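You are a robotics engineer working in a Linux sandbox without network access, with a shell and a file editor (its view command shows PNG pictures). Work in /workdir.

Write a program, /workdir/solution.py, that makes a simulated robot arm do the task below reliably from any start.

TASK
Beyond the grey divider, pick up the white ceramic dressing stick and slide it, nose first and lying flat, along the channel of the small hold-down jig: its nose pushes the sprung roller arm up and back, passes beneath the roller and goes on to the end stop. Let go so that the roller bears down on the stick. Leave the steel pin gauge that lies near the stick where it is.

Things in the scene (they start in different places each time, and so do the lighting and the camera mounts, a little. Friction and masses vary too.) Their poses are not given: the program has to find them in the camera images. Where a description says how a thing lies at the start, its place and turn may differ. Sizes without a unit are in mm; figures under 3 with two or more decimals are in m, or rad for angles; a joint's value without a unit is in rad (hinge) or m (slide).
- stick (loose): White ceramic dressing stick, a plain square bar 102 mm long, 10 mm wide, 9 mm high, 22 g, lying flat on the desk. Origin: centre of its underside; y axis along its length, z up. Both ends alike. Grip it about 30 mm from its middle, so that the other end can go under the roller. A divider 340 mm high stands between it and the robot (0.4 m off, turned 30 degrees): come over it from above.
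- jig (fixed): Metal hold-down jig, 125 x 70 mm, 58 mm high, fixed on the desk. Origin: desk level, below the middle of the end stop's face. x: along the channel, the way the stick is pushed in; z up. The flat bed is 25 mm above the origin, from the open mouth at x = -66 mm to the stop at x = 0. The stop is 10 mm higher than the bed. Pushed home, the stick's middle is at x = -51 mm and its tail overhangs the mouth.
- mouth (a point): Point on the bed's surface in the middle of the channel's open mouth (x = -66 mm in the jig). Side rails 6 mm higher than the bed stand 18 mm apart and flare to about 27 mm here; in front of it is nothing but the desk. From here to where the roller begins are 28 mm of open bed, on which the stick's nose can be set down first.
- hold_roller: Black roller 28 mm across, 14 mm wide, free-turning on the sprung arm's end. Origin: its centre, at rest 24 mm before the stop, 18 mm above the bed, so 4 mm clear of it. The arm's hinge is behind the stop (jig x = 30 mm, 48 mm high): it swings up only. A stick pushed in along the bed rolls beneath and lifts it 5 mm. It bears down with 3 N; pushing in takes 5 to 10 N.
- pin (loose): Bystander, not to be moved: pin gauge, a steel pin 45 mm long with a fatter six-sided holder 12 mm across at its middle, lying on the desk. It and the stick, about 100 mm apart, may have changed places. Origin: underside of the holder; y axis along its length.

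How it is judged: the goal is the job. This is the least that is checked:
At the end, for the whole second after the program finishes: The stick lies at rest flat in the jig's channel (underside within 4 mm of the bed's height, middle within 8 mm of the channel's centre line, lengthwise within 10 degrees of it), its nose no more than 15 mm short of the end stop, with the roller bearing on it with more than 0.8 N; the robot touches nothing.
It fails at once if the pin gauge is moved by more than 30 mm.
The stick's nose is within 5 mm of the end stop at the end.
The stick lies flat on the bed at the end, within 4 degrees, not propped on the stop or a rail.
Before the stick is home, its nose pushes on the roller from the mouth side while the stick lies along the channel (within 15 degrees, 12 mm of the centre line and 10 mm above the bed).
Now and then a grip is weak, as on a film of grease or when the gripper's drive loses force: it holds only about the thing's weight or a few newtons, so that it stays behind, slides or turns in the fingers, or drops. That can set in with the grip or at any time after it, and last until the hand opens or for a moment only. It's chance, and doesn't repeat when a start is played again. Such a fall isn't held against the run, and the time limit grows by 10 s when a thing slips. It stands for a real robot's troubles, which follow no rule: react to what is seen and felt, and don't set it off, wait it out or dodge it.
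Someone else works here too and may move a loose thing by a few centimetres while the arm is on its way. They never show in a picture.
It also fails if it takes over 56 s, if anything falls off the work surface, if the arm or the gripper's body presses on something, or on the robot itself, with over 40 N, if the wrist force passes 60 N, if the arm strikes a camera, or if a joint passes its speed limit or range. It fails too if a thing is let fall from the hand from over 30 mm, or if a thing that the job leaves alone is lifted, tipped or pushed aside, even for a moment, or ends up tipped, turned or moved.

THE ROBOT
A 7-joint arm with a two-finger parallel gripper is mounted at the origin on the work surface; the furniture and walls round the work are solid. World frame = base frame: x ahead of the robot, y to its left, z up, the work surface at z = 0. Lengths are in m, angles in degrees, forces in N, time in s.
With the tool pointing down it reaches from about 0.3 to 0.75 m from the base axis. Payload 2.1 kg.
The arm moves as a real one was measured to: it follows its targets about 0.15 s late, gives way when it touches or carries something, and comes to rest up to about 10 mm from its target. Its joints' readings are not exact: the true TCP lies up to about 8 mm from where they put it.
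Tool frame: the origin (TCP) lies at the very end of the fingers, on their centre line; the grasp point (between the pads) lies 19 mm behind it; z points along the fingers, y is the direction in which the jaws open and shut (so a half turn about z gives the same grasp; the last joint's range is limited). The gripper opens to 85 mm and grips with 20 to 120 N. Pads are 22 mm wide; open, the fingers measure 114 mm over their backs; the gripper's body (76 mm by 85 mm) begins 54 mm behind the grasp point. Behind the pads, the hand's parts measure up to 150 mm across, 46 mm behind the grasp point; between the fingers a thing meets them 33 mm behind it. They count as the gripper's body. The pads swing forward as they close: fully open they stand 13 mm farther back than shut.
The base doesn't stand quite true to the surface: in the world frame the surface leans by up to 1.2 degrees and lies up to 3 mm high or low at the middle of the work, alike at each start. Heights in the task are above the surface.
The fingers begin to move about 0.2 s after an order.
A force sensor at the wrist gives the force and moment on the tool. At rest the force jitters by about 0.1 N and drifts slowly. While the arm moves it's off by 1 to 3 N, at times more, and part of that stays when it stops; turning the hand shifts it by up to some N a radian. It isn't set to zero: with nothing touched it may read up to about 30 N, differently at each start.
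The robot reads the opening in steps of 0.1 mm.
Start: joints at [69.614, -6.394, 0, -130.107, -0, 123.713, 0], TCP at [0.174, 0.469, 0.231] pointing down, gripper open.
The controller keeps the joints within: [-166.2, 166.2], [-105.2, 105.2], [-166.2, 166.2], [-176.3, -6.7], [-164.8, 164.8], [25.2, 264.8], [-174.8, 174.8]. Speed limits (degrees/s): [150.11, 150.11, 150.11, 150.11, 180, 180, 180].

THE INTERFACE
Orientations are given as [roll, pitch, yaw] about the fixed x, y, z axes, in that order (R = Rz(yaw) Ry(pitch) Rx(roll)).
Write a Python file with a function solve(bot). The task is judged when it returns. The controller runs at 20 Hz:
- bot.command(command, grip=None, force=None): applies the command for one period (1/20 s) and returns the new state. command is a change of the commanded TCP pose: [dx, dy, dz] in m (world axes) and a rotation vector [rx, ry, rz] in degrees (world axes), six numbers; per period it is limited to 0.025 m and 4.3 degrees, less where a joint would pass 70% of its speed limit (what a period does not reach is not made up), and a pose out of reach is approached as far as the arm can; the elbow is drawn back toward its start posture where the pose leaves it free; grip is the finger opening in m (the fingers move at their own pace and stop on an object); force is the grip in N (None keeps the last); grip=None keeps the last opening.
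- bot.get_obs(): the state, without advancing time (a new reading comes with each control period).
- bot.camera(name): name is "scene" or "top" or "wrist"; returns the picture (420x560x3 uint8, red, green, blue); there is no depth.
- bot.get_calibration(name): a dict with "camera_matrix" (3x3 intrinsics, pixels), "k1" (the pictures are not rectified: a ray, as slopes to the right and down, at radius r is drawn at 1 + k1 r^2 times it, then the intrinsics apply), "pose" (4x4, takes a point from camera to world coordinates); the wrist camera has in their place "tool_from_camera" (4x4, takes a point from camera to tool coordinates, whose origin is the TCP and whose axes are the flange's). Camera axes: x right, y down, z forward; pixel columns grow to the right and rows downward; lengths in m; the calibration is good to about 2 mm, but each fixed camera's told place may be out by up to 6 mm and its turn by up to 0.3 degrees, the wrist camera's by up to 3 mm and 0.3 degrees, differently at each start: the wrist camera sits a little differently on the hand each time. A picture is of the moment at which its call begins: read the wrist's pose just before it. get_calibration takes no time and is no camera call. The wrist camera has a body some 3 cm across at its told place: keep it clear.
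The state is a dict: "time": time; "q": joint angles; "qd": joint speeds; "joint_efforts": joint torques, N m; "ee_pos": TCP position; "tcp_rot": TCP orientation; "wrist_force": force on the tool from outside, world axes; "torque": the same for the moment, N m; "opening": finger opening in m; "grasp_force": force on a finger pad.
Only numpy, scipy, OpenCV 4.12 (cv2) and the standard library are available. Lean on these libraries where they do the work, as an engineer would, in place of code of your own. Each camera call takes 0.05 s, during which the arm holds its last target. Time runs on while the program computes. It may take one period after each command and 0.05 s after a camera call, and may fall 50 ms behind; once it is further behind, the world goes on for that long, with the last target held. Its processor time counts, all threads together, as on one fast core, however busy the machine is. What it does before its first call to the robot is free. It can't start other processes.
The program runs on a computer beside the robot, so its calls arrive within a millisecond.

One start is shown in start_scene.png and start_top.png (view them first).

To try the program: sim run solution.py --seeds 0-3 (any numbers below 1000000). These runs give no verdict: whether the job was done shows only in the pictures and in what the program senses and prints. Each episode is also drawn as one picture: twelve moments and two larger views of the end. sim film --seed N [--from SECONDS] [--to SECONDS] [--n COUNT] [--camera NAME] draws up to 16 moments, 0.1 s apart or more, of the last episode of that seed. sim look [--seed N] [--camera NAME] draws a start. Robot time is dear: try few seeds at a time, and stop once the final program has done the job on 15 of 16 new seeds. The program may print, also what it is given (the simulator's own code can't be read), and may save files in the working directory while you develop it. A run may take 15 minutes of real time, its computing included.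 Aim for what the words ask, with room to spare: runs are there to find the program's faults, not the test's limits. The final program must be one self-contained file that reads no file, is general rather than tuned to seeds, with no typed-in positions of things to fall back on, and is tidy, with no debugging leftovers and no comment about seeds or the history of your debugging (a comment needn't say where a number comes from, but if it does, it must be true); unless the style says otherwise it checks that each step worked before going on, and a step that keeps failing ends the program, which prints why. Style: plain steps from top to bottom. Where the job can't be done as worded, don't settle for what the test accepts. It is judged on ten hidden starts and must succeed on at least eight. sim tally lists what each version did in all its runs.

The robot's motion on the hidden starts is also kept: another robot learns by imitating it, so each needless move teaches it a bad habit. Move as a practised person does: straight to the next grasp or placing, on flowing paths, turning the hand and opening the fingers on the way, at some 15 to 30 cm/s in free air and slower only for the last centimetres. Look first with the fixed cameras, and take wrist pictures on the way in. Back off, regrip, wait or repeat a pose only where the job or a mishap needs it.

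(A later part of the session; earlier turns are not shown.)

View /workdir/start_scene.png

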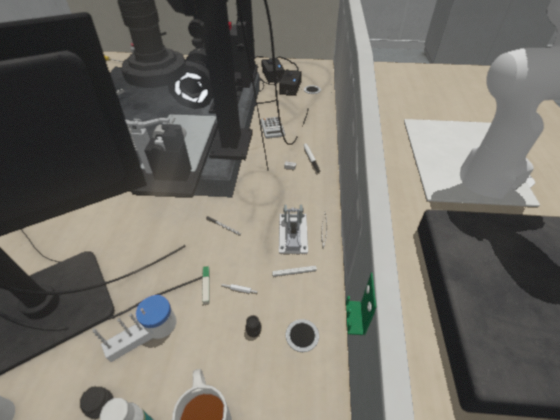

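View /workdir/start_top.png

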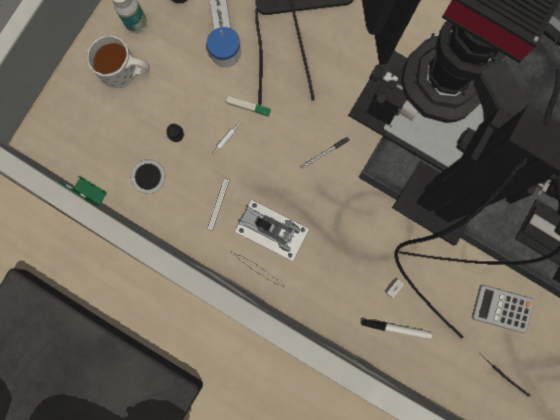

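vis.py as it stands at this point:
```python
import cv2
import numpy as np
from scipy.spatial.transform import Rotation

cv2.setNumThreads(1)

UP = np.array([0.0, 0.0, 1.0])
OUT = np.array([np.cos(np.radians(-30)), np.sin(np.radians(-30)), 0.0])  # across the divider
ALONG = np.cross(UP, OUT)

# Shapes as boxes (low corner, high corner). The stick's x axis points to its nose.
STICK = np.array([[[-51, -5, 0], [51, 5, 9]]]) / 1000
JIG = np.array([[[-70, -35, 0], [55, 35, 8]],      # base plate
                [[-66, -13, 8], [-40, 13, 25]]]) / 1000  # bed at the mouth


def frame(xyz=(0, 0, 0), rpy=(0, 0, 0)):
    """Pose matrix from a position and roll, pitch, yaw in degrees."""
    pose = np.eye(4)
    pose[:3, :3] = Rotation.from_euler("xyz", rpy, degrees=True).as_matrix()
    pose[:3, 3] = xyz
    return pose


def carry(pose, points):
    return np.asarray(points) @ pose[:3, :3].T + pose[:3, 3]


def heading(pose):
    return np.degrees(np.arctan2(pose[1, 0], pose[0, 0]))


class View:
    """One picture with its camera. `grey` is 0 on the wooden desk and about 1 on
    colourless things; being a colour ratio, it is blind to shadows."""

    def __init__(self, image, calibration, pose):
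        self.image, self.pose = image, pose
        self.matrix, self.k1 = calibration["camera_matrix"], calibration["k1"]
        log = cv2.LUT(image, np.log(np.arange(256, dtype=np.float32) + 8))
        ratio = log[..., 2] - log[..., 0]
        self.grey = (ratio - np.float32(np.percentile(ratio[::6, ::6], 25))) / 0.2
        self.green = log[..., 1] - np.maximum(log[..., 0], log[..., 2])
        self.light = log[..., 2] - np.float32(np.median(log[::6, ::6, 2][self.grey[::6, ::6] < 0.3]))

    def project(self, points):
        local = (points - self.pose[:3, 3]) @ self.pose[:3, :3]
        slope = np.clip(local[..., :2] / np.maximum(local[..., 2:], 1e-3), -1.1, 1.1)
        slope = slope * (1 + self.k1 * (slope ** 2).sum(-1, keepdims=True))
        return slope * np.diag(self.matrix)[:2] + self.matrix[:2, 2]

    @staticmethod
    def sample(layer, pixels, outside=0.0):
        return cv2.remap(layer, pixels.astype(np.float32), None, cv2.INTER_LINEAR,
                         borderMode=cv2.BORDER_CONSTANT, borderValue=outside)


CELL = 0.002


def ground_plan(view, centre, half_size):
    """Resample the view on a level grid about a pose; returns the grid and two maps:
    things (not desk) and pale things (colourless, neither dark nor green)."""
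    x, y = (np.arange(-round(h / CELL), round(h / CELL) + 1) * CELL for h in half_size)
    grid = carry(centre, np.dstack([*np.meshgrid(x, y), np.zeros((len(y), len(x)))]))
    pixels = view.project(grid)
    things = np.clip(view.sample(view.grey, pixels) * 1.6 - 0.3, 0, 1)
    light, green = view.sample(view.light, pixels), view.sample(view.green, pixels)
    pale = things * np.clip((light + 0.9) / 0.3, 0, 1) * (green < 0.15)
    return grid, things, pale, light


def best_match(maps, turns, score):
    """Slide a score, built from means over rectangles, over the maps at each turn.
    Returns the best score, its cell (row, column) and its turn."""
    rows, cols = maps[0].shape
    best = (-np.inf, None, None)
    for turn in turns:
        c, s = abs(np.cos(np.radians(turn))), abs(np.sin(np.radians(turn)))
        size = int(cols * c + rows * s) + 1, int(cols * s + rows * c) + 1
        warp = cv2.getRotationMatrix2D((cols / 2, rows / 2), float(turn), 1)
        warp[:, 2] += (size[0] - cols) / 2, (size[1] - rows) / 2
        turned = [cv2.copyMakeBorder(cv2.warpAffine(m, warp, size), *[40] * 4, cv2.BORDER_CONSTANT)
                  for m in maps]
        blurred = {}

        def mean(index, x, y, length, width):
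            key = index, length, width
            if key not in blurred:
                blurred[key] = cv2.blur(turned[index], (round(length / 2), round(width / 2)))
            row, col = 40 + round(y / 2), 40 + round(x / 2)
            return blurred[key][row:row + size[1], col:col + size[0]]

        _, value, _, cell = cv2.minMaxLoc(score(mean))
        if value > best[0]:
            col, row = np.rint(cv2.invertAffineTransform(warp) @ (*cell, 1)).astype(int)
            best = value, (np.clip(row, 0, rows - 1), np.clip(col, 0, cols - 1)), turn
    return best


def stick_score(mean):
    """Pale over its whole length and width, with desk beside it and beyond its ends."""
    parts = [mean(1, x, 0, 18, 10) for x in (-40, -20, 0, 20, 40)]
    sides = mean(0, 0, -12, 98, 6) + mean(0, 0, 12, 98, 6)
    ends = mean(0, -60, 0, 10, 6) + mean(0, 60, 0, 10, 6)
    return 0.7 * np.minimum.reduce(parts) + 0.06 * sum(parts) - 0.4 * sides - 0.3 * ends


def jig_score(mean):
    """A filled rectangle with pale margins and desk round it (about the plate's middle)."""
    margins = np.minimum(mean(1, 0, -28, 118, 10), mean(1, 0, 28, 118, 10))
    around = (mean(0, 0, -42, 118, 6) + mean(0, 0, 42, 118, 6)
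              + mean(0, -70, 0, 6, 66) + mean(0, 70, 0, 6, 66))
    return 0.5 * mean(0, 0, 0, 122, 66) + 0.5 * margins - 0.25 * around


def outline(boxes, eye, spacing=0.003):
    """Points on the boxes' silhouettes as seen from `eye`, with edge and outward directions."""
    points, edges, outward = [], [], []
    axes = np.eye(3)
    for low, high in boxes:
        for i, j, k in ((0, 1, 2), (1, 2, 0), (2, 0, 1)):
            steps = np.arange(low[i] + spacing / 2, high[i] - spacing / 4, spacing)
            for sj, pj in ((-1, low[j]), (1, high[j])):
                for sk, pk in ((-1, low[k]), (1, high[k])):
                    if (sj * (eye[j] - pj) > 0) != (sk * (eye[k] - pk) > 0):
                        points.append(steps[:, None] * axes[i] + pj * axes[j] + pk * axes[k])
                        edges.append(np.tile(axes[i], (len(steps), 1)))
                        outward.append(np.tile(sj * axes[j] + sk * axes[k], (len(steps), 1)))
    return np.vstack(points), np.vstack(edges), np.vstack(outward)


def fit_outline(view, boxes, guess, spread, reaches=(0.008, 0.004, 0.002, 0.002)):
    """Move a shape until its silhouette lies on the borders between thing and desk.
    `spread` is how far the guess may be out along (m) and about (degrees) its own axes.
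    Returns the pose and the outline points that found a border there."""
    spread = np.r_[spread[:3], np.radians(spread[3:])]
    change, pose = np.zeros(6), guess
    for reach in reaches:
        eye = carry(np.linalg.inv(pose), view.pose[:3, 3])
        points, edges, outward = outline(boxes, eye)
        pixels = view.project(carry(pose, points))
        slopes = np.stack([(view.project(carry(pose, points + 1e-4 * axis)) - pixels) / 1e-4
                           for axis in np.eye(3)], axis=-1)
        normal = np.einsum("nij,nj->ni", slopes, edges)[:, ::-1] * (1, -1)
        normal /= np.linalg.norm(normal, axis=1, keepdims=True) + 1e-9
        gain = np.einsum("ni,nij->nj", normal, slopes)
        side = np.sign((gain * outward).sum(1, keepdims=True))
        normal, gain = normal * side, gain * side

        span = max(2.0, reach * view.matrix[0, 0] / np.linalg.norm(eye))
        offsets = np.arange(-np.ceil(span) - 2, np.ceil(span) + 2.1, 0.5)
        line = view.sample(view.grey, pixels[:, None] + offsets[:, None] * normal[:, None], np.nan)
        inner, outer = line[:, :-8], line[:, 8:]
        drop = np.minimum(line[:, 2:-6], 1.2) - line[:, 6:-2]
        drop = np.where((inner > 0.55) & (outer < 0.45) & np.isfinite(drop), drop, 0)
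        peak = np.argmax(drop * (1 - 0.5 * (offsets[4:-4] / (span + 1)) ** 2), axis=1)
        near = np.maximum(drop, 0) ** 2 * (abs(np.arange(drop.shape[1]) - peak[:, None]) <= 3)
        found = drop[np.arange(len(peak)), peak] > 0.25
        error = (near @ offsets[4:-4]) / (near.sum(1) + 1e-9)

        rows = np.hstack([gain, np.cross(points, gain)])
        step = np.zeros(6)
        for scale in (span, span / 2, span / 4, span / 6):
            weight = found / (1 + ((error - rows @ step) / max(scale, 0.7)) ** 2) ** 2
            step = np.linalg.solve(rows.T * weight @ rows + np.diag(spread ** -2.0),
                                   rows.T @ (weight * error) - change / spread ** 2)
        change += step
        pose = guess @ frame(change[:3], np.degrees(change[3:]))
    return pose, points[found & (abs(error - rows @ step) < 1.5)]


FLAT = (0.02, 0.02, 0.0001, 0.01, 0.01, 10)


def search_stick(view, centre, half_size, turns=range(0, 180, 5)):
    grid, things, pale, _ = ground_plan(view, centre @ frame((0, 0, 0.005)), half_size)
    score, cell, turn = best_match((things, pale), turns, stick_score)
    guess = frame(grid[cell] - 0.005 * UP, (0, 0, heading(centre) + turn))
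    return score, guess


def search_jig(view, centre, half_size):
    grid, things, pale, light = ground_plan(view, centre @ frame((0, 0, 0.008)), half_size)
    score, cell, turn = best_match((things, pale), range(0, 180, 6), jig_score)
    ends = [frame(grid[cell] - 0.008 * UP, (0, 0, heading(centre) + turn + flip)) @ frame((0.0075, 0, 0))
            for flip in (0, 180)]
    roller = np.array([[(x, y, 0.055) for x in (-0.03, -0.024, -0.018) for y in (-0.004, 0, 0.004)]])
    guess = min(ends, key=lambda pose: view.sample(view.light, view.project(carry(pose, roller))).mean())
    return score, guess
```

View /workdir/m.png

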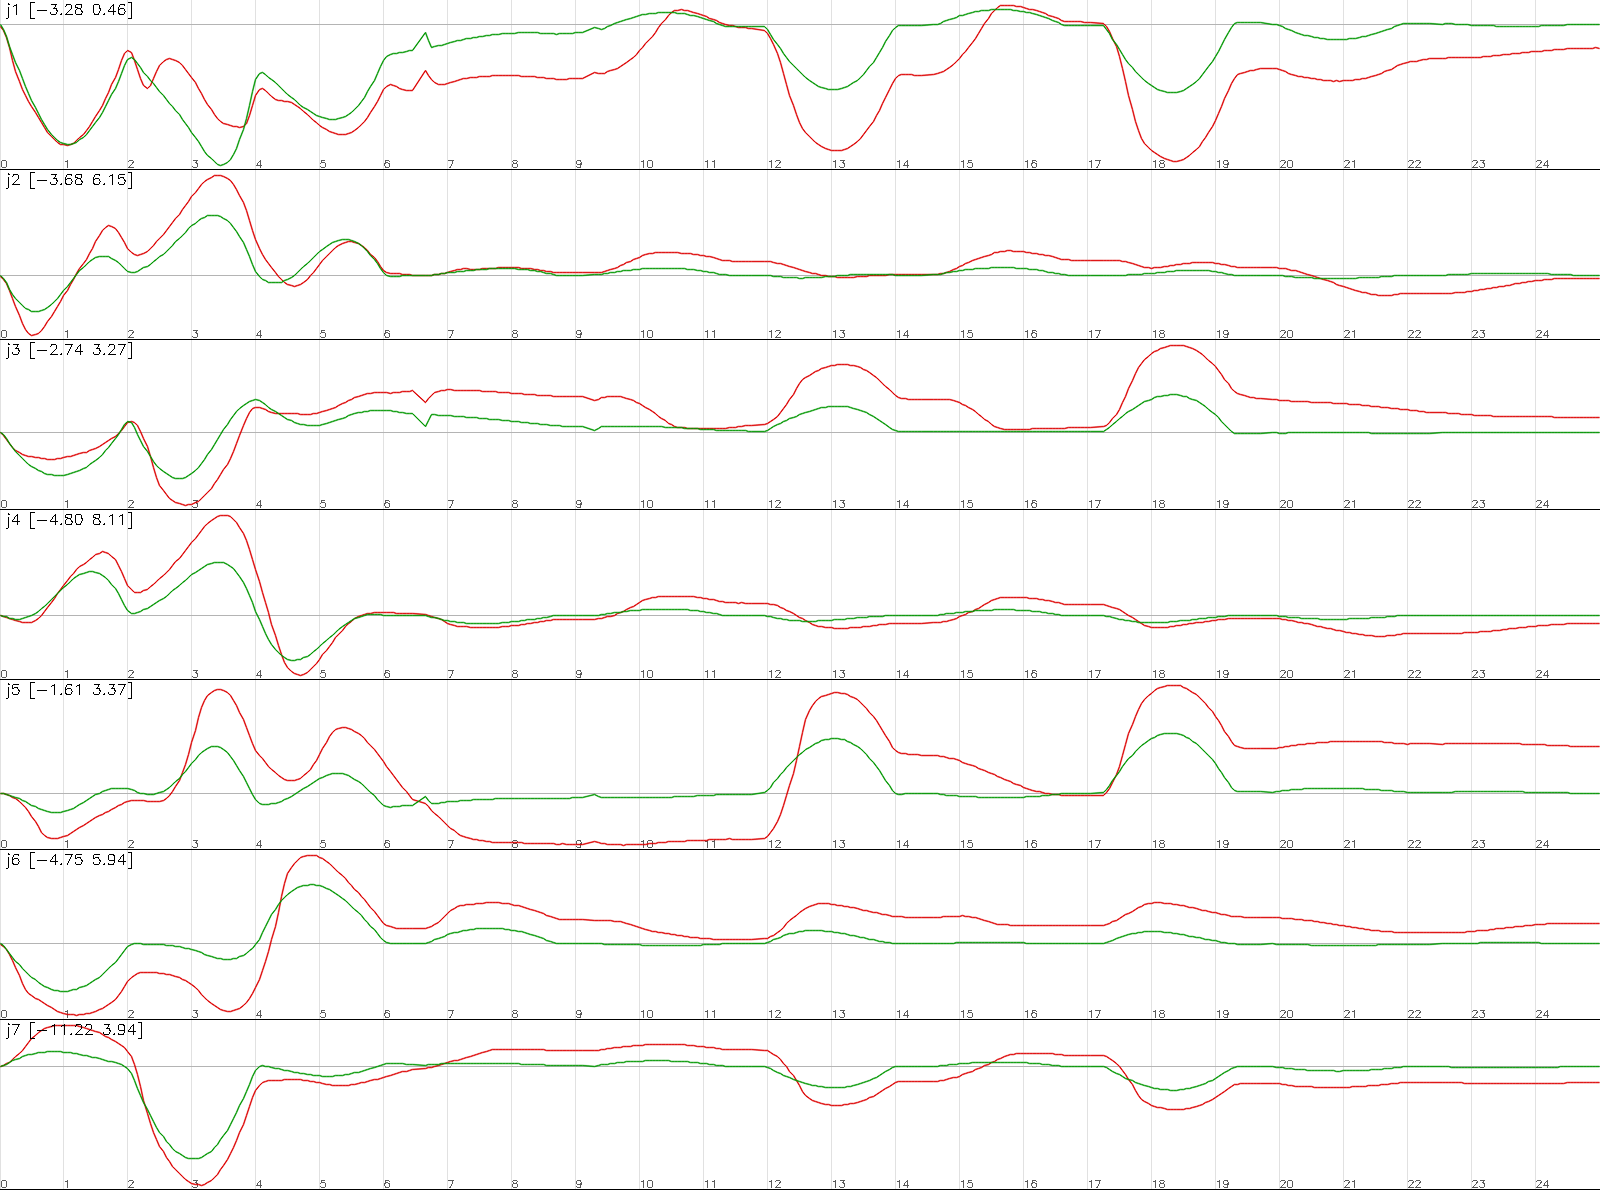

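```bash
cd /workdir; cat > solution.py <<'E'
"""Pick up the dressing stick beyond the divider and slide it under the jig's roller.

Held upright, the hand cannot reach the desk here: the forearm meets the divider first.
So the hand leans toward the stick's nose, which also lets the wrist camera watch the
stick and the jig's mouth together. The lean is chosen with a model of the arm.

Lengths are in m and angles in degrees unless noted. `solve` at the end lists the steps.
"""
import itertools

import cv2
import numpy as np
from scipy.interpolate import BSpline
from scipy.spatial.transform import Rotation

cv2.setNumThreads(1)


class Failure(Exception):
    """The job cannot go on."""


class Mishap(Exception):
    """A step went wrong in a way that a fresh grasp may mend."""


# ------------------------------------------------------------------ geometry

def frame(xyz=(0, 0, 0), rpy=(0, 0, 0)):
    pose = np.eye(4)
    pose[:3, :3] = Rotation.from_euler("xyz", rpy, degrees=True).as_matrix()
    pose[:3, 3] = xyz
    return pose


def place(pose, points):
    return np.asarray(points) @ pose[:3, :3].T + pose[:3, 3]


def heading(pose):
    return np.degrees(np.arctan2(pose[1, 0], pose[0, 0]))


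def difference(pose, other):
    """Shift and rotation vector (rad) that take `other` to `pose`, in world axes."""
    turn = pose[..., :3, :3] @ np.swapaxes(other[..., :3, :3], -1, -2)
    return np.concatenate([pose[..., :3, 3] - other[..., :3, 3],
                           Rotation.from_matrix(turn).as_rotvec()], axis=-1)


def shifted(pose, change):
    result = pose.copy()
    result[:3, 3] += change[:3]
    result[:3, :3] = Rotation.from_rotvec(change[3:]).as_matrix() @ pose[:3, :3]
    return result


def limited(change, length, degrees):
    parts = (change[:3], length), (change[3:], np.radians(degrees))
    return np.concatenate([v / max(1, np.linalg.norm(v) / most) for v, most in parts])


# A "stance" is a hand pose as (x, y, z, heading, roll, lean): the heading is where the
# stick's nose points, the roll is about the stick, the lean is toward its nose.
HEADING, ROLL, LEAN = 3, 4, 5
TOOL_DOWN = frame(rpy=(180, 0, 180))
UP = np.array([0.0, 0.0, 1.0])


def pose_of(stance):
    pose = frame(stance[:3])
    pose[:3, :3] = Rotation.from_euler("ZXY", stance[3:], degrees=True).as_matrix()
    return pose @ TOOL_DOWN


def stance_of(pose):
    angles = Rotation.from_matrix((pose @ TOOL_DOWN)[:3, :3]).as_euler("ZXY", degrees=True)
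    angles[0] = (angles[0] + 270) % 360 - 270
    return np.r_[pose[:3, 3], angles]


def raised(stance, height):
    return stance + (0, 0, height, 0, 0, 0)


# The room: x across the divider, away from the robot; y along it.
ROOM = frame(rpy=(0, 0, -30))
DIVIDER_NEAR, DIVIDER_FAR, DIVIDER_TOP = 0.385, 0.417, 0.345
MICROSCOPE_CORNER = (0.70, 0.05)
DESK_HEIGHT = 0.003
WORK_AREA = ROOM @ frame((0.59, 0.22, DESK_HEIGHT)), (0.17, 0.38)

# Shapes as boxes (low and high corner). The stick's origin is under its nose, x forward.
STICK_LENGTH, BED_HEIGHT, MOUTH = 0.102, 0.025, -0.066
STICK = np.array([[[-102, -5, 0], [0, 5, 9]]]) / 1000
JIG = np.array([[[-70, -35, 0], [55, 35, 8]], [[-66, -13, 8], [-40, 13, 25]]]) / 1000
PAD_HALF_WIDTH = 0.011
GRIP_FROM_NOSE = 0.078  # to the pads' leading corner, which must stay outside the mouth


def grip_on(stick, lean, turn=0.0):
    """The hand pose that holds a stick, the pads' lowest corner level with its underside."""
    return (stick @ frame((-GRIP_FROM_NOSE, 0, 0), (0, 0, turn)) @ frame(rpy=(0, lean, 0))
            @ frame((-PAD_HALF_WIDTH, 0, 0)) @ TOOL_DOWN)


def in_channel(jig, x, above=0.0, roll=0.0):
    """The stick's pose along the channel with its nose at x."""
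    edge = 0.005 * abs(np.sin(np.radians(roll)))
    return jig @ frame((x, 0, BED_HEIGHT + above + edge), (roll, 0, 0))


# ------------------------------------------------------------------ vision

class View:
    """One picture with its camera. `grey` is 0 on the wooden desk and about 1 on
    colourless things; being a colour ratio, it is blind to shadows."""

    def __init__(self, image, calibration, pose):
        self.pose, self.matrix, self.k1 = pose, calibration["camera_matrix"], calibration["k1"]
        red, green, blue = cv2.split(cv2.LUT(image, np.log(np.arange(256, dtype=np.float32) + 8)))
        ratio = blue - red
        self.grey = (ratio - np.float32(np.percentile(ratio[::6, ::6], 25))) / 0.2
        self.green = green - np.maximum(red, blue)
        self.light = blue - np.median(blue[::6, ::6][self.grey[::6, ::6] < 0.3])

    def project(self, points):
        local = (points - self.pose[:3, 3]) @ self.pose[:3, :3]
        slope = np.clip(local[..., :2] / np.maximum(local[..., 2:], 1e-3), -1.1, 1.1)
        slope = slope * (1 + self.k1 * (slope ** 2).sum(-1, keepdims=True))
        return slope * np.diag(self.matrix)[:2] + self.matrix[:2, 2]

    def at(self, layer, points, outside=0.0):
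        return sample(layer, self.project(points)[None], outside)[0]


def sample(layer, pixels, outside=0.0):
    return cv2.remap(layer, pixels.astype(np.float32), None, cv2.INTER_LINEAR,
                     borderMode=cv2.BORDER_CONSTANT, borderValue=outside)


def search(view, centre, half_size, height, turns, score, darkest):
    """Slide and turn a template over a plan of the desk with 2 mm cells; return the best
    score and pose. The template is built from means over rectangles (in mm) of two maps:
    0 marks things, 1 marks pale things (neither darker than `darkest` nor green)."""
    x, y = (np.arange(-round(h * 500), round(h * 500) + 1) / 500 for h in half_size)
    grid = place(centre, np.dstack([*np.meshgrid(x, y), np.full((len(y), len(x)), height)]))
    pixels = view.project(grid)
    things = np.clip(sample(view.grey, pixels) * 1.6 - 0.3, 0, 1)
    pale = (things * np.clip((sample(view.light, pixels) - darkest) / 0.25, 0, 1)
            * (sample(view.green, pixels) < 0.15))
    best = -np.inf, None
    for turn in turns:
        c, s = abs(np.cos(np.radians(turn))), abs(np.sin(np.radians(turn)))
        cols, rows = int(len(x) * c + len(y) * s), int(len(x) * s + len(y) * c)
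        warp = cv2.getRotationMatrix2D((len(x) / 2, len(y) / 2), float(turn), 1)
        warp[:, 2] += (cols - len(x)) / 2 + 40, (rows - len(y)) / 2 + 40
        maps = [cv2.warpAffine(m, warp, (cols + 80, rows + 80)) for m in (things, pale)]
        means = {}

        def mean(index, dx, dy, length, width):
            key = index, length, width
            if key not in means:
                means[key] = cv2.blur(maps[index], (length // 2, width // 2))
            return means[key][40 + dy // 2:, 40 + dx // 2:][:rows, :cols]

        _, value, _, (col, row) = cv2.minMaxLoc(score(mean))
        if value > best[0]:
            cell = cv2.invertAffineTransform(warp) @ (col + 40, row + 40, 1)
            best = value, centre @ frame((*(cell / 500 + (x[0], y[0])), 0), (0, 0, turn))
    return best


def stick_score(mean):
    """Pale over its whole length and width, with desk beside it and beyond its ends."""
    parts = [mean(1, x, 0, 18, 10) for x in (-40, -20, 0, 20, 40)]
    sides = mean(0, 0, -12, 98, 6) + mean(0, 0, 12, 98, 6)
    ends = mean(0, -60, 0, 10, 6) + mean(0, 60, 0, 10, 6)
    return 0.7 * np.minimum.reduce(parts) + 0.06 * sum(parts) - 0.4 * sides - 0.3 * ends


def plate_score(mean):
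    """A filled rectangle with pale margins and desk round it."""
    margins = np.minimum(mean(1, 0, -28, 118, 10), mean(1, 0, 28, 118, 10))
    around = (mean(0, 0, -42, 118, 6) + mean(0, 0, 42, 118, 6)
              + mean(0, -70, 0, 6, 66) + mean(0, 70, 0, 6, 66))
    return 0.5 * mean(0, 0, 0, 122, 66) + 0.5 * margins - 0.25 * around


def outline(boxes, eye):
    """Points on the boxes' silhouettes as seen from `eye`, with edge and outward directions."""
    rows, axes = [], np.eye(3)
    for (low, high), (i, j, k) in itertools.product(boxes, ((0, 1, 2), (1, 2, 0), (2, 0, 1))):
        steps = np.arange(low[i] + 0.001, high[i], 0.002)[:, None]
        for (sj, pj), (sk, pk) in itertools.product(*(((-1, low[a]), (1, high[a])) for a in (j, k))):
            if (sj * (eye[j] - pj) > 0) != (sk * (eye[k] - pk) > 0):
                rows.append(np.broadcast_arrays(steps * axes[i] + pj * axes[j] + pk * axes[k],
                                                axes[i], sj * axes[j] + sk * axes[k]))
    return [np.vstack(column) for column in zip(*rows)]


def fit_outline(view, boxes, guess, spread, reaches=(0.008, 0.004, 0.002, 0.002)):
    """Move a shape until its silhouette lies on the borders between thing and desk.
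    `spread` is how far the guess may be out along and about its own axes. Returns the
    pose and how many matched points (2 mm apart) run along its x axis and across it."""
    spread = np.r_[spread[:3], np.radians(spread[3:])]
    change, pose = np.zeros(6), guess
    for reach in reaches:
        eye = place(np.linalg.inv(pose), view.pose[:3, 3])
        points, edges, outward = outline(boxes, eye)
        pixels = view.project(place(pose, points))
        slopes = np.stack([(view.project(place(pose, points + 1e-4 * axis)) - pixels) / 1e-4
                           for axis in np.eye(3)], axis=-1)
        normal = np.einsum("nij,nj->ni", slopes, edges)[:, ::-1] * (1, -1)
        normal /= np.linalg.norm(normal, axis=1, keepdims=True) + 1e-9
        gain = np.einsum("ni,nij->nj", normal, slopes)
        side = np.sign((gain * outward).sum(1, keepdims=True))
        normal, gain = normal * side, gain * side

        span = max(2.0, reach * view.matrix[0, 0] / np.linalg.norm(eye))
        offsets = np.arange(-np.ceil(span) - 2, np.ceil(span) + 2.1, 0.5)
        line = sample(view.grey, pixels[:, None] + offsets[:, None] * normal[:, None], np.nan)
        drop = np.minimum(line[:, 2:-6], 1.2) - line[:, 6:-2]
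        drop = np.where((line[:, :-8] > 0.55) & (line[:, 8:] < 0.45) & (drop > 0), drop, 0)
        peak = np.argmax(drop * (1 - 0.5 * (offsets[4:-4] / (span + 1)) ** 2), axis=1)
        near = drop ** 2 * (abs(np.arange(drop.shape[1]) - peak[:, None]) <= 3)
        found = drop.max(1) > 0.25
        error = (near @ offsets[4:-4]) / (near.sum(1) + 1e-9)

        rows, step = np.hstack([gain, np.cross(points, gain)]), np.zeros(6)
        for scale in (span, span / 2, span / 4, span / 6):
            weight = found / (1 + ((error - rows @ step) / max(scale, 0.8)) ** 2) ** 2
            step = np.linalg.solve(rows.T * weight @ rows + np.diag(spread ** -2.0),
                                   rows.T @ (weight * error) - change / spread ** 2)
        change += step
        pose = guess @ frame(change[:3], np.degrees(change[3:]))
    matched = found & (abs(error - rows @ step) < 1.5)
    lengthwise = edges[:, 0] > 0
    return pose, (matched & lengthwise).sum(), (matched & ~lengthwise).sum()


def level(pose):
    return frame(pose[:3, 3], (0, 0, heading(pose)))


def other_end(stick):
    return stick @ frame((-STICK_LENGTH, 0, 0), (0, 0, 180))


def find_stick(view, centre, half_size, darkest):
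    """The stick lying on the desk within an area, or None."""
    score, middle = search(view, centre, half_size, 0.005, range(0, 180, 6), stick_score, darkest)
    if score < 0.5:
        return None
    stick, along, _ = fit_outline(view, STICK, middle @ frame((STICK_LENGTH / 2, 0, 0)),
                                  (0.02, 0.02, 1e-4, 0.01, 0.01, 10))
    return level(stick) if along >= 55 else None


def find_jig(view):
    score, plate = search(view, *WORK_AREA, 0.008, range(0, 180, 6), plate_score, -0.9)
    if score < 0.6:
        return None
    roller = [(x, y, 0.055) for x in (-0.030, -0.024, -0.018) for y in (-0.004, 0, 0.004)]
    guess = min((plate @ frame(rpy=(0, 0, turn)) @ frame((-JIG[0, :, 0].mean(), 0, 0)) for turn in (0, 180)),
                key=lambda jig: view.at(view.light, place(jig, roller)).mean())
    return level(fit_outline(view, JIG, guess, (0.02, 0.02, 1e-4, 0.01, 0.01, 10))[0])


def covers(view, stick, start=-0.070, end=-0.004):
    """False if bare desk shows where the stick's top should be."""
    line = [(x, 0, 0.009) for x in np.arange(start, end, 0.002)]
    return np.mean(view.at(view.grey, place(stick, line), 1.0) < 0.35) < 0.08


# ------------------------------------------------------------------ arm model

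LINKS = [frame((a, 0, 0), (twist, 0, 0)) @ frame((0, 0, d)) for a, d, twist in (
    (0, 0.333, 0), (0, 0, -90), (0, 0.316, 90), (0.0825, 0, 90), (-0.0825, 0.384, -90),
    (0, 0, 90), (0.088, 0, 90))]
FLANGE_TO_TCP = frame((0, 0, 0.2804))
START_POSTURE = np.radians([69.614, -6.394, 0, -130.107, 0, 123.713, 0])
WORK_POSTURE = np.radians([-15, 40, 10, -90, 20, 120, -110])
LAST_JOINT_RANGE = 174.8


def rings(axis, *circles):
    """Points on circles (centre, radius) about a link's y (1) or z (2) axis."""
    angle = np.linspace(0, 2 * np.pi, 16, endpoint=False)[:, None]
    unit = np.cos(angle) * np.eye(3)[0] + np.sin(angle) * np.eye(3)[3 - axis]
    return np.vstack([np.add(centre, radius * unit) for centre, radius in circles])


def strut(z, half_width, y0, y1):
    return np.array([(x, y, z) for x in (-half_width, half_width) for y in (y0, y1)])


# Convex pieces of the arm, each in the frame of its link (counted from 0).
PIECES = (
    (3, np.vstack([rings(2, ((0, 0, -0.055), 0.06), ((0, 0, 0.06), 0.06)),
                   rings(1, ((-0.0825, 0.08, 0), 0.057), ((-0.0825, 0.125, 0), 0.057))])),
    (4, np.vstack([rings(2, ((0, 0, -0.26), 0.056), ((0, 0, -0.205), 0.056)),
                   strut(-0.15, 0.026, 0.05, 0.09)])),
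    (4, np.vstack([strut(-0.15, 0.024, 0.06, 0.095), strut(-0.03, 0.028, 0.075, 0.112)])),
    (4, rings(1, ((0, 0.02, 0), 0.047), ((0, 0.10, 0), 0.049), ((0, 0.12, 0), 0.033))),
    (5, np.vstack([rings(2, ((0, 0, -0.02), 0.046), ((0, 0, 0.035), 0.046), ((0, 0, 0.056), 0.03)),
                   rings(1, ((0.088, -0.052, 0), 0.043), ((0.088, 0.06, 0), 0.043))])),
    (6, rings(2, ((0, 0, 0.05), 0.045), ((0, 0, 0.21), 0.045), ((0.055, 0.055, 0.06), 0.025),
              ((0.055, 0.055, 0.10), 0.025), ((-0.076, -0.025, 0.137), 0.02))),
    (6, rings(2, ((0, -0.055, 0.21), 0.02), ((0, 0.055, 0.21), 0.02), ((0, 0, 0.28), 0.025))),
)


def link_frames(joints):
    """Frames of the seven links for each row of joint angles (rad)."""
    turns = np.tile(np.eye(4), (*joints.shape, 1, 1))
    turns[..., 0, 0] = turns[..., 1, 1] = np.cos(joints)
    turns[..., 1, 0], turns[..., 0, 1] = np.sin(joints), -np.sin(joints)
    links = np.moveaxis(np.array(LINKS) @ turns, 1, 0)
    return np.stack(list(itertools.accumulate(links, np.matmul)), axis=1)


def settle(poses):
    """Joint angles at which the controller comes to rest for each pose, and which it reaches."""
    joints = np.tile(WORK_POSTURE, (len(poses), 1))
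    for pull in [0.7] * 10 + [0.0] * 4:
        frames = link_frames(joints)
        tcp = frames[:, 6] @ FLANGE_TO_TCP
        axes, levers = frames[..., :3, 2], tcp[:, None, :3, 3] - frames[..., :3, 3]
        columns = np.concatenate([np.cross(axes, levers), axes], axis=2)
        jacobian, error = np.swapaxes(columns, 1, 2), difference(poses, tcp)
        elbow = (pull * (START_POSTURE - joints) * (0, 1, 1, 1, 1, 1, 0))[..., None]
        step = (elbow + columns @ np.linalg.solve(jacobian @ columns + 1e-4 * np.eye(6),
                                                  error[..., None] - jacobian @ elbow))[..., 0]
        joints += step / np.maximum(1, abs(step).max(1, keepdims=True) / 0.4)
    reached = ((np.linalg.norm(error, axis=1) < 0.002) & (joints[:, 3] < np.radians(-48))
               & (abs(joints[:, 6]) < np.radians(LAST_JOINT_RANGE - 6)))
    return joints, reached


def clearance(joints):
    """Least gap between the arm and the divider or the microscope, for each posture."""
    frames = np.linalg.inv(ROOM) @ link_frames(joints)
    angle = np.radians(np.arange(0, 181, 5))
    normals = np.array([np.cos(angle), 0 * angle, np.sin(angle)])
    edge = np.where(normals[0] > 0, DIVIDER_FAR, DIVIDER_NEAR) * normals[0] + DIVIDER_TOP * normals[2]
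    gaps = []
    for link, points in PIECES:
        points = points @ np.swapaxes(frames[:, link, :3, :3], 1, 2) + frames[:, link, None, :3, 3]
        gaps.append(((points @ normals).min(1) - edge).max(1))
        gaps.append(np.maximum(MICROSCOPE_CORNER[0] - points[..., 0],
                               points[..., 1] - MICROSCOPE_CORNER[1]).min(1))
    return np.min(gaps, axis=0)


def gaps_at(poses):
    joints, reached = settle(np.array(poses))
    return np.where(reached, clearance(joints), -1.0)


def crowding(gap):
    """Cost of a small gap: mild below 20 mm, steep below 10 mm."""
    return np.maximum(0.020 - gap, 0) * 400 + np.maximum(0.010 - gap, 0) * 4000


LEANS = np.arange(15, 34, 3.0)
ROLLS = -np.arange(0, 15, 2.0)
TURNS = np.arange(-20, 21, 5.0)


def plan_insertion(jig):
    """For each lean, the least roll that keeps the arm clear at the jig, and its cost."""
    gaps = gaps_at([grip_on(in_channel(jig, x, 0, roll), lean)
                    for lean in LEANS for roll in ROLLS for x in (-0.056, 0)])
    gaps = gaps.reshape(len(LEANS), len(ROLLS), 2).min(2)
    costs = crowding(gaps) + 1.5 * abs(ROLLS)
    return ROLLS[costs.argmin(1)], costs.min(1)


def plan_grasp(stick, insertion):
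    """Choose the nose, the lean, and a turn of the jaws against the stick (closing squares
    it) that suit both the grasp and the insertion. Returns stick, lean, turn and roll."""
    rolls, insertion_costs = insertion
    ends = [end for end in (stick, other_end(stick)) if -150 < heading(end) < 35]
    options = list(itertools.product(ends, range(len(LEANS)), TURNS))
    gaps = gaps_at([grip_on(end, LEANS[i], turn) for end, i, turn in options])
    costs = crowding(gaps) + [insertion_costs[i] + 0.3 * abs(turn) + 0.05 * abs(LEANS[i] - 24)
                              for _, i, turn in options]
    if gaps[costs.argmin()] < -0.008:
        raise Failure("the arm cannot reach the stick without pressing on the divider")
    end, i, turn = options[costs.argmin()]
    return end, LEANS[i], turn, rolls[i]


# ------------------------------------------------------------------ motion

PERIOD, LAG = 0.05, 0.17


class Arm:
    """Steers the hand, correcting for the joints' friction with the measured pose."""

    def __init__(self, bot):
        self.bot, self.state = bot, bot.get_obs()
        self.sent = self.expected = self.pose
        self.stance = stance_of(self.pose)
        self.trim, self.speed = np.zeros(6), 0.0
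        self.opening, self.squeeze = None, None
        self.stepped = self.looked = self.time

    @property
    def time(self):
        return self.state["time"]

    @property
    def pose(self):
        return frame(self.state["ee_pos"], self.state["tcp_rot"])

    @property
    def force(self):
        return np.array(self.state["wrist_force"])

    def step(self, stance=None):
        """Command a stance (or keep the last) for one period."""
        self.state = self.bot.get_obs()
        elapsed, self.stepped = max(self.time - self.stepped, PERIOD), self.time
        self.expected = shifted(self.expected, (1 - np.exp(-elapsed / LAG))
                                * difference(pose_of(self.stance), self.expected))
        error = difference(self.expected, self.pose)
        if np.linalg.norm(error[:3]) > 0.03:
            raise Failure("the arm is held back by something")
        self.trim = limited(self.trim + 3.0 * min(elapsed, 0.1) * error, 0.018, 4)
        if stance is not None:
            self.stance = stance
        goal = shifted(pose_of(self.stance), self.trim + 0.6 * limited(error, 0.008, 2))
        change = limited(difference(goal, self.sent), 0.0245, 4.2)
        self.sent = shifted(self.sent, change)
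        self.state = self.bot.command(np.r_[change[:3], np.degrees(change[3:])],
                                      grip=self.opening, force=self.squeeze)

    def rest(self, offset=(0, 0, 0)):
        """Stop pushing on: aim at where the hand is."""
        self.stance = np.r_[self.state["ee_pos"] + offset, self.stance[3:]]
        self.expected, self.speed = pose_of(self.stance), 0.0

    def view(self, name="wrist"):
        """Take a picture; returns it with the hand's pose at that moment."""
        self.state = self.bot.get_obs()
        hand, self.looked = self.pose, self.time
        image, calibration = self.bot.camera(name), self.bot.get_calibration(name)
        pose = hand @ calibration["tool_from_camera"] if name == "wrist" else calibration["pose"]
        return View(image, calibration, pose), hand

    def follow(self, route, speed, end_speed=0.0):
        """Flow along a spline from here through route(), which may change on the way.
        Yields the length still to go after each period."""
        points = np.vstack([self.stance, route()])
        degree = min(3, len(points) - 1)
        knots = np.r_[[0] * degree, np.linspace(0, 1, len(points) - degree + 1), [1] * degree]
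        marks = np.linspace(0, 1, 200)
        basis = BSpline(knots, np.eye(len(points)), degree)
        weights, scale = basis(marks), np.r_[1, 1, 1, [0.0035] * 3]
        progress, last = 0.0, self.time - PERIOD
        while progress < 1:
            pending = route() - points[1:]
            points[1:] += pending * min(0.4, 0.006 / (np.linalg.norm(pending * scale, axis=1).max() + 1e-9))
            lengths = np.r_[0, np.cumsum(np.linalg.norm(np.diff(weights @ points, axis=0) * scale, axis=1))]
            done = np.interp(progress, marks, lengths)
            now = self.bot.get_obs()["time"]
            elapsed, last = np.clip(now - last, PERIOD, 2 * PERIOD), now
            braking = np.sqrt(max(end_speed, 0.01) ** 2 + 2 * 0.2 * max(lengths[-1] - done - 0.004, 0))
            self.speed = min(speed, self.speed + 0.5 * elapsed, braking)
            done += self.speed * elapsed
            progress = 1 if done >= lengths[-1] else np.interp(done, lengths, marks)
            self.step(basis(progress) @ points)
            yield lengths[-1] - done

    def move(self, stances, speed):
        for _ in self.follow(lambda: stances, speed):
            pass

    def toward(self, stance, length):
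        """One period straight toward a stance, by at most `length`."""
        change = stance - self.stance
        self.step(self.stance + change / max(1, np.linalg.norm(change[:3]) / length))


def in_room(stance):
    return place(np.linalg.inv(ROOM), stance[:3])


def route_over_divider(start, grasp):
    """Up, across the divider with the hand upright, and down, leaning as it sinks."""
    (x0, y0, _), (x1, y1, _) = in_room(start), in_room(grasp)
    behind = max(x1 + 0.02, 0.535)
    turn, lean = grasp[HEADING] - start[HEADING], grasp[LEAN]
    y = min(y1, 0.40)
    rows = ((x0 + 0.15, 0.8 * y0 + 0.2 * y, 0.35, 0.2, 0), (0.30, 0.4 * y0 + 0.6 * y, 0.41, 0.55, 0),
            (behind, y, 0.43, 0.85, 0), (behind, y, 0.22, 1, 0.4))
    return [np.r_[place(ROOM, (x, y, z)), start[HEADING] + turned * turn, 0, leant * lean]
            for x, y, z, turned, leant in rows]


def route_down(grasp):
    return [raised(grasp, 0.075), raised(grasp, 0.014)]


def route_to_mouth(start, held, jig, roll, hover):
    """Lift, swing the nose round low over the desk and bring it in from in front of the mouth."""
    beside_jig = place(np.linalg.inv(jig), (pose_of(start) @ held)[:3, 3])[0] > MOUTH
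    front, end = (stance_of(in_channel(jig, x, above, roll) @ np.linalg.inv(held))
                  for x, above in ((hover[0] - 0.012, hover[1] + 0.012), hover))
    lifted = raised(start, 0.09 if beside_jig else 0.05)
    middle = (lifted + front) / 2
    middle[2] = max(lifted[2], front[2])
    return [lifted, middle, front, end]


# ------------------------------------------------------------------ steps

HOVER = (-0.054, 0.013)  # nose's x in the jig and height over the bed before it is set down


class Job:
    def __init__(self, bot):
        self.arm = Arm(bot)
        self.stick = self.jig = self.held = None

    def survey(self):
        """Find the stick and the jig with the top camera, and plan the hand's posture."""
        self.top, _ = self.arm.view("top")
        self.stick, self.jig = find_stick(self.top, *WORK_AREA, darkest=-0.2), find_jig(self.top)
        if self.stick is None or self.jig is None:
            raise Failure("the %s is not to be seen" % ("stick" if self.stick is None else "jig"))
        self.insertion = plan_insertion(self.jig)
        self.plan()

    def plan(self):
        self.stick, self.lean, self.turn, self.roll = plan_grasp(self.stick, self.insertion)

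    def grasp_stance(self):
        return stance_of(grip_on(self.stick, self.lean, self.turn))

    def track_stick(self):
        """Refine the lying stick's pose from a wrist picture; search again if it has been moved."""
        view, _ = self.arm.view()
        spread = (0.02, 0.02, 0.006, 0.01, 0.01, 10)
        seen, along, across = fit_outline(view, STICK, self.stick, spread, (0.014, 0.006, 0.003, 0.002))
        if along >= 60 and across >= 6 and covers(view, seen, -0.098):
            self.stick = level(seen)
            return True
        if not covers(view, self.stick, -0.098):
            found = find_stick(view, self.stick @ frame((-STICK_LENGTH / 2, 0, 0)), (0.115, 0.085), -1.3)
            if found is not None:
                self.stick = found
                self.plan()
                return True
        return False

    def reach_stick(self):
        """Go to the stick, watching it on the way in, until the fingertips touch the desk."""
        arm, start = self.arm, self.arm.stance
        crossing = in_room(start)[0] < DIVIDER_FAR

        def route():
            grasp = self.grasp_stance()
            return (route_over_divider(start, grasp) if crossing else []) + route_down(grasp)

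        seen = False
        for left in arm.follow(route, 0.28 if crossing else 0.15, end_speed=0.035):
            arm.opening, arm.squeeze = 0.026 + 0.0004 * abs(self.turn), 80
            low = in_room(stance_of(arm.pose))[0] > DIVIDER_FAR and arm.state["ee_pos"][2] < 0.27
            if low and arm.time - arm.looked > 0.28:
                seen = self.track_stick() or seen
        if not seen:
            raise Mishap("the stick is not where it was")

        grasp = self.grasp_stance()
        while np.linalg.norm(grasp[:2] - arm.stance[:2]) > 0.002:
            arm.toward(raised(grasp, 0.014), 0.004)
        forces = [arm.force[2]]
        while arm.stance[2] > grasp[2] - 0.014:
            arm.toward(raised(grasp, -0.015), 0.0016)
            forces.append(arm.force[2])
            height, rise = arm.state["ee_pos"][2] - grasp[2], forces[-1] - np.median(forces[-9:])
            if rise > (2.0 if height < 0.006 else 6.0):
                arm.rest(0.001 * UP)
                if height > 0.007:
                    raise Mishap("the fingers came down on something")
                return
        raise Mishap("the fingers did not reach the desk")

    def grip(self):
        """Close on the stick and note how it sits in the hand."""
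        arm = self.arm
        arm.opening, began, width = 0.0, arm.time, 1.0
        while arm.time - began < 1.5:
            arm.step()
            if arm.state["opening"] < 0.013 and abs(width - arm.state["opening"]) < 0.00015:
                break
            width = arm.state["opening"]
        if not 0.007 < arm.state["opening"] < 0.013:
            raise Mishap("the fingers did not close on the stick")
        view, hand = arm.view()
        guess = hand @ np.linalg.inv(grip_on(np.eye(4), stance_of(hand)[LEAN]))
        guess = frame((*guess[:2, 3], self.stick[2, 3]), (0, 0, heading(guess)))
        self.stick, along, across = fit_outline(view, STICK, guess, (0.01, 0.01, 1e-4, 0.01, 0.01, 2))
        self.held = np.linalg.inv(hand) @ self.stick
        if along < 25:
            raise Mishap("the stick is not seen in the fingers")

    def check_hold(self, view=None, hand=None):
        """Raise a mishap if the stick has left the fingers, or has slid or turned in them."""
        if self.arm.state["opening"] < 0.007:
            self.held = None
            raise Mishap("the stick slipped out of the fingers")
        if view is None:
            return
        pivot = frame((-GRIP_FROM_NOSE, 0, 0))
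        expected = hand @ self.held
        seen, along, _ = fit_outline(view, STICK - pivot[:3, 3], expected @ pivot,
                                     (0.01, 2e-4, 2e-4, 0.01, 10, 0.05), (0.012, 0.006, 0.003, 0.002))
        seen = seen @ np.linalg.inv(pivot)
        slide, _, sag = place(np.linalg.inv(expected), seen[:3, 3])
        self.note = slide, sag, along
        if along >= 30 and (abs(slide) > 0.004 or abs(sag) > 0.005):
            self.held = np.linalg.inv(hand) @ seen
            raise Mishap("the stick moved in the fingers")
        if not covers(view, expected):
            raise Mishap("the stick moved in the fingers")

    def track_jig(self, view):
        seen, along, across = fit_outline(view, JIG, self.jig, (0.02, 0.02, 0.005, 0.01, 0.01, 0.3),
                                          (0.016, 0.008, 0.004, 0.002))
        self.note2 = along, across
        if along >= 16 and across >= 12:
            self.jig = level(seen)
            return True
        return False

    def carry_to_mouth(self):
        """Bring the nose over the open bed, watching the grip and sighting the jig."""
        arm, start, seen = self.arm, self.arm.stance, False
        for left in arm.follow(lambda: route_to_mouth(start, self.held, self.jig, self.roll, HOVER), 0.22, 0.03):
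            self.check_hold()
            if arm.time - arm.looked > 0.28:
                view, hand = arm.view()
                self.check_hold(view, hand)
                seen = (left < 0.08 and self.track_jig(view)) or seen
        if not seen and not self.track_jig(arm.view()[0]):
            raise Failure("the wrist camera does not find the jig's mouth")

    def channel_stance(self, x, above=0.0):
        return stance_of(in_channel(self.jig, x, above, self.roll) @ np.linalg.inv(self.held))

    def nose(self):
        """Where the held stick's nose is, in the jig's frame."""
        return (np.linalg.inv(self.jig) @ self.arm.pose @ self.held)[:3, 3]

    def set_nose_down(self):
        arm, began = self.arm, self.arm.time
        view, hand = arm.view()
        self.check_hold(view, hand)
        self.track_jig(view)
        while abs(self.nose()[1]) > 0.003:
            arm.toward(self.channel_stance(HOVER[0], 0.009), 0.002)
            if arm.time - began > 2:
                raise Mishap("the nose does not line up with the channel")
        self.unloaded = arm.force
        while self.nose()[2] > BED_HEIGHT + 0.002 and (arm.force - self.unloaded)[2] < 2.5:
            arm.toward(self.channel_stance(HOVER[0] + 0.004, -0.001), 0.0016)
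            self.check_hold()
            if arm.time - began > 3:
                break
        if self.nose()[2] > BED_HEIGHT + 0.005:
            raise Mishap("the nose did not come down on the bed")

    def push_home(self):
        """Slide along the bed, giving way to it and to the rails, until the stop is felt."""
        arm = self.arm
        x, give = self.nose()[0], np.zeros(3)
        while True:
            x += 0.0018 if x < -0.008 else 0.001
            stance = self.channel_stance(x, -0.0005)
            stance[:3] += self.jig[:3, :3] @ give
            arm.step(stance)
            self.check_hold()
            force = (arm.force - self.unloaded) @ self.jig[:3, :3]
            give[1] += 0.0002 * (force[1] - np.clip(force[1], -2.5, 2.5))
            give[2] += 0.0002 * max(force[2] - 2.5, 0)
            nose = self.nose()[0]
            if nose > -0.004 and -force[0] > 7:
                break
            if -force[0] > 22 or x > 0.016:
                break
        arm.rest()
        if nose < -0.02:
            raise Mishap("the stick jammed before the roller")

    def let_go(self):
        arm = self.arm
        arm.opening, began = 0.028, arm.time
        while arm.state["opening"] < 0.018:
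            push = (arm.force - self.unloaded) @ self.jig[:3, 0]
            arm.step(arm.stance + np.r_[0.0002 * min(push + 2, 0) * self.jig[:3, 0], 0, 0, 0])
            if arm.time - began > 2:
                raise Failure("the fingers do not open")
        self.held = None
        arm.move([raised(arm.stance, 0.05)], 0.18)

    def shortfall(self):
        """How far the released stick's nose is from the stop, judged by its tail."""
        view, _ = self.arm.view()
        self.track_jig(view)
        tail = np.array([[STICK[0, 0], (-0.075, 0.005, 0.009)]])
        seen, along, across = fit_outline(view, STICK, in_channel(self.jig, 0),
                                          (0.02, 0.004, 1e-4, 0.01, 0.01, 2), (0.012, 0.006, 0.003, 0.002))
        self.note = along, across
        return (np.linalg.inv(self.jig) @ seen)[:3, 3]


def solve(bot):
    job = Job(bot)
    try:
        job.survey()
        job.reach_stick()
        job.grip()
        job.carry_to_mouth()
        job.set_nose_down()
        job.push_home()
        job.let_go()
        print(job.shortfall(), job.note)
    except (Failure, Mishap) as failure:
        print("Stopped:", failure)
E
cat > off.py <<'E'
import sys,time,pickle,numpy as np
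from solution import *
import solution as S, lib
np.set_printoptions(precision=0,suppress=True,linewidth=200)
class Fake:
    def __init__(s,d):
        s.d=d;s.q=START_POSTURE.copy();s.qm=s.q.copy();s.t=0;s.cmd=(link_frames(s.q[None])[0,6]@FLANGE_TO_TCP);s.log=[]
    def get_obs(s):
        T=link_frames(s.qm[None])[0,6]@FLANGE_TO_TCP
        return dict(time=s.t,ee_pos=T[:3,3],tcp_rot=Rotation.from_matrix(T[:3,:3]).as_euler('xyz',degrees=True),wrist_force=np.zeros(3),opening=.01)
    def camera(s,n): return s.d[n]
    def get_calibration(s,n): return s.d['cal_'+n]
    def command(s,c,grip=None,force=None):
        s.cmd=shifted(s.cmd,np.r_[c[:3],np.radians(c[3:])]);q0=s.q.copy()
        for it in range(3):
            p,R,J,_=lib.tcp(np.degrees(s.q));e=np.r_[s.cmd[:3,3]-p,Rotation.from_matrix(s.cmd[:3,:3]@R.T).as_rotvec()]
            Ji=np.linalg.pinv(J);s.q=s.q+Ji@e
            if it==0:s.q=s.q+(np.eye(7)-Ji@J)@(.031*np.array([0,1,1,1,1,1,0])*(START_POSTURE-s.q))
        s.qm+=(s.q-s.qm)*(1-np.exp(-.05/.17));s.t+=.05;s.log.append((s.qm.copy(),np.degrees(abs(s.q-q0))*20));return s.get_obs()
for i in range(24):
    b=Fake(lib.load(i));j=Job(b);t=time.process_time();j.survey();t=time.process_time()-t;a=j.arm;g=j.grasp_stance();out=''
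    def rep():
        global out
        Q=np.array([l[0] for l in b.log]);c=clearance(Q)*1000;k=c.argmin()
        out+='| %.1fs min %3.0f @%.2f end %3.0f v %3.0f q4 %4.0f q7 %4.0f '%(len(Q)/20,c[k],k/len(c),c[-1],np.max([l[1] for l in b.log]),np.degrees(Q[:,3].max()),np.degrees(Q[:,6].min()));b.log=[]
        return c
    a.move(route_over_divider(a.stance,g)+route_down(g),.28)
    for _ in range(22):a.toward(g,.0016)
    c=rep();out+='top %3.0f'%c[:int(len(c)*.55)].min()
    j.held=np.linalg.inv(grip_on(np.eye(4),j.lean))
    a.move(route_to_mouth(a.stance,j.held,j.jig,j.roll,HOVER),.22);rep()
    for _ in range(10):a.toward(j.channel_stance(-.05),.0016)
    for _ in range(36):a.toward(j.channel_stance(0),.0016)
    a.move([raised(a.stance,.05)],.18);rep()
    print('%2d %.2fs lean %2.0f turn %3.0f roll %3.0f'%(i,t,j.lean,j.turn,j.roll),out)
E
OMP_NUM_THREADS=1 python3 off.py
```

```text
 0 0.54s lean 30 turn   0 roll  -0 | 6.2s min   9 @0.97 end   9 v  61 q4  -68 q7 -152 top  62| 3.1s min   9 @0.00 end  25 v  26 q4  -68 q7 -150 | 3.4s min  21 @0.50 end  24 v  13 q4 -102 q7 -103 
 1 0.45s lean 27 turn   0 roll  -6 | 6.2s min  20 @0.99 end  20 v  53 q4  -73 q7 -136 top  64| 2.0s min  20 @0.00 end  22 v  42 q4  -73 q7 -134 | 3.4s min  22 @0.00 end  32 v  13 q4 -107 q7 -101 
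 2 0.45s lean 24 turn   0 roll  -8 | 6.0s min  27 @0.99 end  27 v  52 q4  -79 q7 -135 top  62| 2.4s min  13 @0.98 end  13 v  32 q4  -87 q7 -133 | 3.4s min  13 @0.04 end  15 v  14 q4 -119 q7 -106 
 3 0.45s lean 21 turn   0 roll  -8 | 6.1s min  24 @0.99 end  24 v  51 q4  -76 q7 -132 top  64| 2.4s min  24 @0.00 end  28 v  40 q4  -85 q7 -130 | 3.4s min  17 @0.69 end  18 v  13 q4 -111 q7  -86 
 4 0.43s lean 24 turn   0 roll  -0 | 6.4s min  30 @0.98 end  30 v  52 q4  -71 q7 -140 top  61| 2.4s min  18 @0.49 end  32 v  45 q4  -71 q7 -138 | 3.4s min  27 @0.99 end  27 v  14 q4 -117 q7 -110 
 5 0.42s lean 24 turn -10 roll -10 | 6.2s min  11 @0.97 end  11 v  59 q4  -70 q7 -145 top  62| 2.7s min  11 @0.00 end  25 v  39 q4  -70 q7 -143 | 3.4s min  15 @0.69 end  16 v  14 q4 -111 q7  -89 
 6 0.39s lean 24 turn -20 roll  -0 | 6.2s min  12 @0.99 end  12 v  65 q4 -102 q7 -159 top  62| 2.6s min  12 @0.00 end  13 v  33 q4 -104 q7 -156 | 3.4s min -14 @0.63 end -14 v  12 q4 -104 q7 -109 
 7 0.42s lean 33 turn -10 roll  -0 | 6.3s min  17 @0.95 end  17 v  71 q4  -78 q7 -172 top  63| 3.1s min -10 @0.65 end  12 v  32 q4  -78 q7 -169 | 3.4s min   7 @0.38 end   9 v  13 q4 -101 q7 -111 
 8 0.38s lean 27 turn   0 roll  -0 | 6.2s min  25 @0.96 end  25 v  61 q4  -83 q7 -152 top  62| 2.5s min  23 @0.98 end  23 v  27 q4  -83 q7 -150 | 3.4s min  23 @0.00 end  29 v  14 q4 -116 q7 -117 
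 9 0.35s lean 33 turn -10 roll  -0 | 6.3s min  28 @0.94 end  28 v  72 q4  -88 q7 -172 top  62| 2.7s min  28 @0.00 end  47 v  36 q4  -88 q7 -168 | 3.4s min  32 @0.76 end  32 v  13 q4 -105 q7 -116 
10 0.35s lean 33 turn   0 roll  -0 | 6.2s min  20 @0.99 end  20 v  66 q4  -86 q7 -162 top  62| 2.9s min  20 @0.00 end  40 v  36 q4  -86 q7 -159 | 3.4s min  32 @0.99 end  32 v  14 q4 -106 q7 -105 
11 0.38s lean 27 turn -10 roll  -0 | 6.2s min  12 @0.99 end  12 v  62 q4  -74 q7 -156 top  62| 3.1s min  12 @0.00 end  38 v  24 q4  -74 q7 -154 | 3.4s min   9 @0.56 end  11 v  14 q4 -111 q7 -108 
12 0.37s lean 24 turn   0 roll  -0 | 6.2s min  28 @0.96 end  28 v  61 q4  -83 q7 -154 top  64| 2.6s min  29 @0.00 end  48 v  41 q4  -83 q7 -151 | 3.4s min  42 @0.69 end  43 v  13 q4 -104 q7  -91 
13 0.39s lean 24 turn   0 roll  -0 | 6.2s min  35 @0.99 end  35 v  62 q4  -81 q7 -157 top  64| 2.6s min  35 @0.00 end  65 v  41 q4  -81 q7 -154 | 3.4s min  45 @0.72 end  46 v  13 q4 -101 q7  -93 
14 0.37s lean 33 turn   0 roll  -8 | 6.3s min  52 @0.98 end  52 v  68 q4  -97 q7 -162 top  62| 2.2s min  19 @0.98 end  19 v  35 q4  -97 q7 -158 | 3.4s min  19 @0.00 end  26 v  13 q4 -119 q7 -124 
15 0.43s lean 24 turn   0 roll  -6 | 6.2s min  39 @0.98 end  39 v  59 q4  -82 q7 -150 top  64| 2.6s min  24 @0.98 end  24 v  31 q4  -82 q7 -148 | 3.4s min  21 @0.90 end  21 v  14 q4 -118 q7 -108 
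16 0.37s lean 24 turn   0 roll  -0 | 6.3s min  23 @0.95 end  23 v  69 q4  -83 q7 -173 top  64| 2.9s min  23 @0.00 end  46 v  43 q4  -83 q7 -169 | 3.4s min  41 @0.68 end  42 v  13 q4 -107 q7  -98 
17 0.40s lean 18 turn   0 roll  -0 | 6.4s min  45 @0.99 end  45 v  60 q4  -83 q7 -157 top  62| 2.6s min  45 @0.00 end  54 v  48 q4  -85 q7 -154 | 3.4s min  23 @0.72 end  24 v  12 q4  -95 q7  -84 
18 0.37s lean 33 turn   0 roll  -0 | 6.3s min  26 @0.82 end  26 v  70 q4 -101 q7 -167 top  62| 2.7s min  15 @0.35 end  23 v  29 q4 -103 q7 -163 | 3.4s min  13 @0.99 end  13 v  14 q4 -119 q7 -122 
19 0.39s lean 15 turn -20 roll -12 | 6.5s min  32 @0.99 end  32 v  68 q4  -90 q7 -174 top  63| 2.7s min  14 @0.98 end  14 v  52 q4  -95 q7 -170 | 3.4s min  14 @0.63 end  15 v  13 q4 -120 q7  -97 
20 0.41s lean 24 turn   0 roll  -0 | 6.2s min  38 @0.99 end  38 v  48 q4  -76 q7 -131 top  63| 2.1s min  38 @0.00 end  55 v  37 q4  -85 q7 -129 | 3.4s min  45 @0.44 end  48 v  13 q4 -104 q7  -93 
21 0.40s lean 33 turn -20 roll  -0 | 6.2s min  10 @0.95 end  10 v  64 q4  -77 q7 -159 top  62| 3.1s min  10 @0.00 end  45 v  29 q4  -77 q7 -157 | 3.4s min  22 @0.99 end  22 v  14 q4 -112 q7 -115 
22 0.40s lean 33 turn  -5 roll  -0 | 6.4s min  22 @0.82 end  22 v  73 q4 -100 q7 -173 top  62| 2.7s min  17 @0.57 end  37 v  35 q4  -98 q7 -169 | 3.4s min  34 @0.78 end  34 v  13 q4 -107 q7 -117 
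23 0.45s lean 27 turn -10 roll  -8 | 6.2s min  12 @0.99 end  12 v  56 q4  -69 q7 -136 top  62| 2.6s min  13 @0.00 end  26 v  34 q4  -69 q7 -135 | 3.4s min  16 @0.71 end  16 v  14 q4 -110 q7  -92
```

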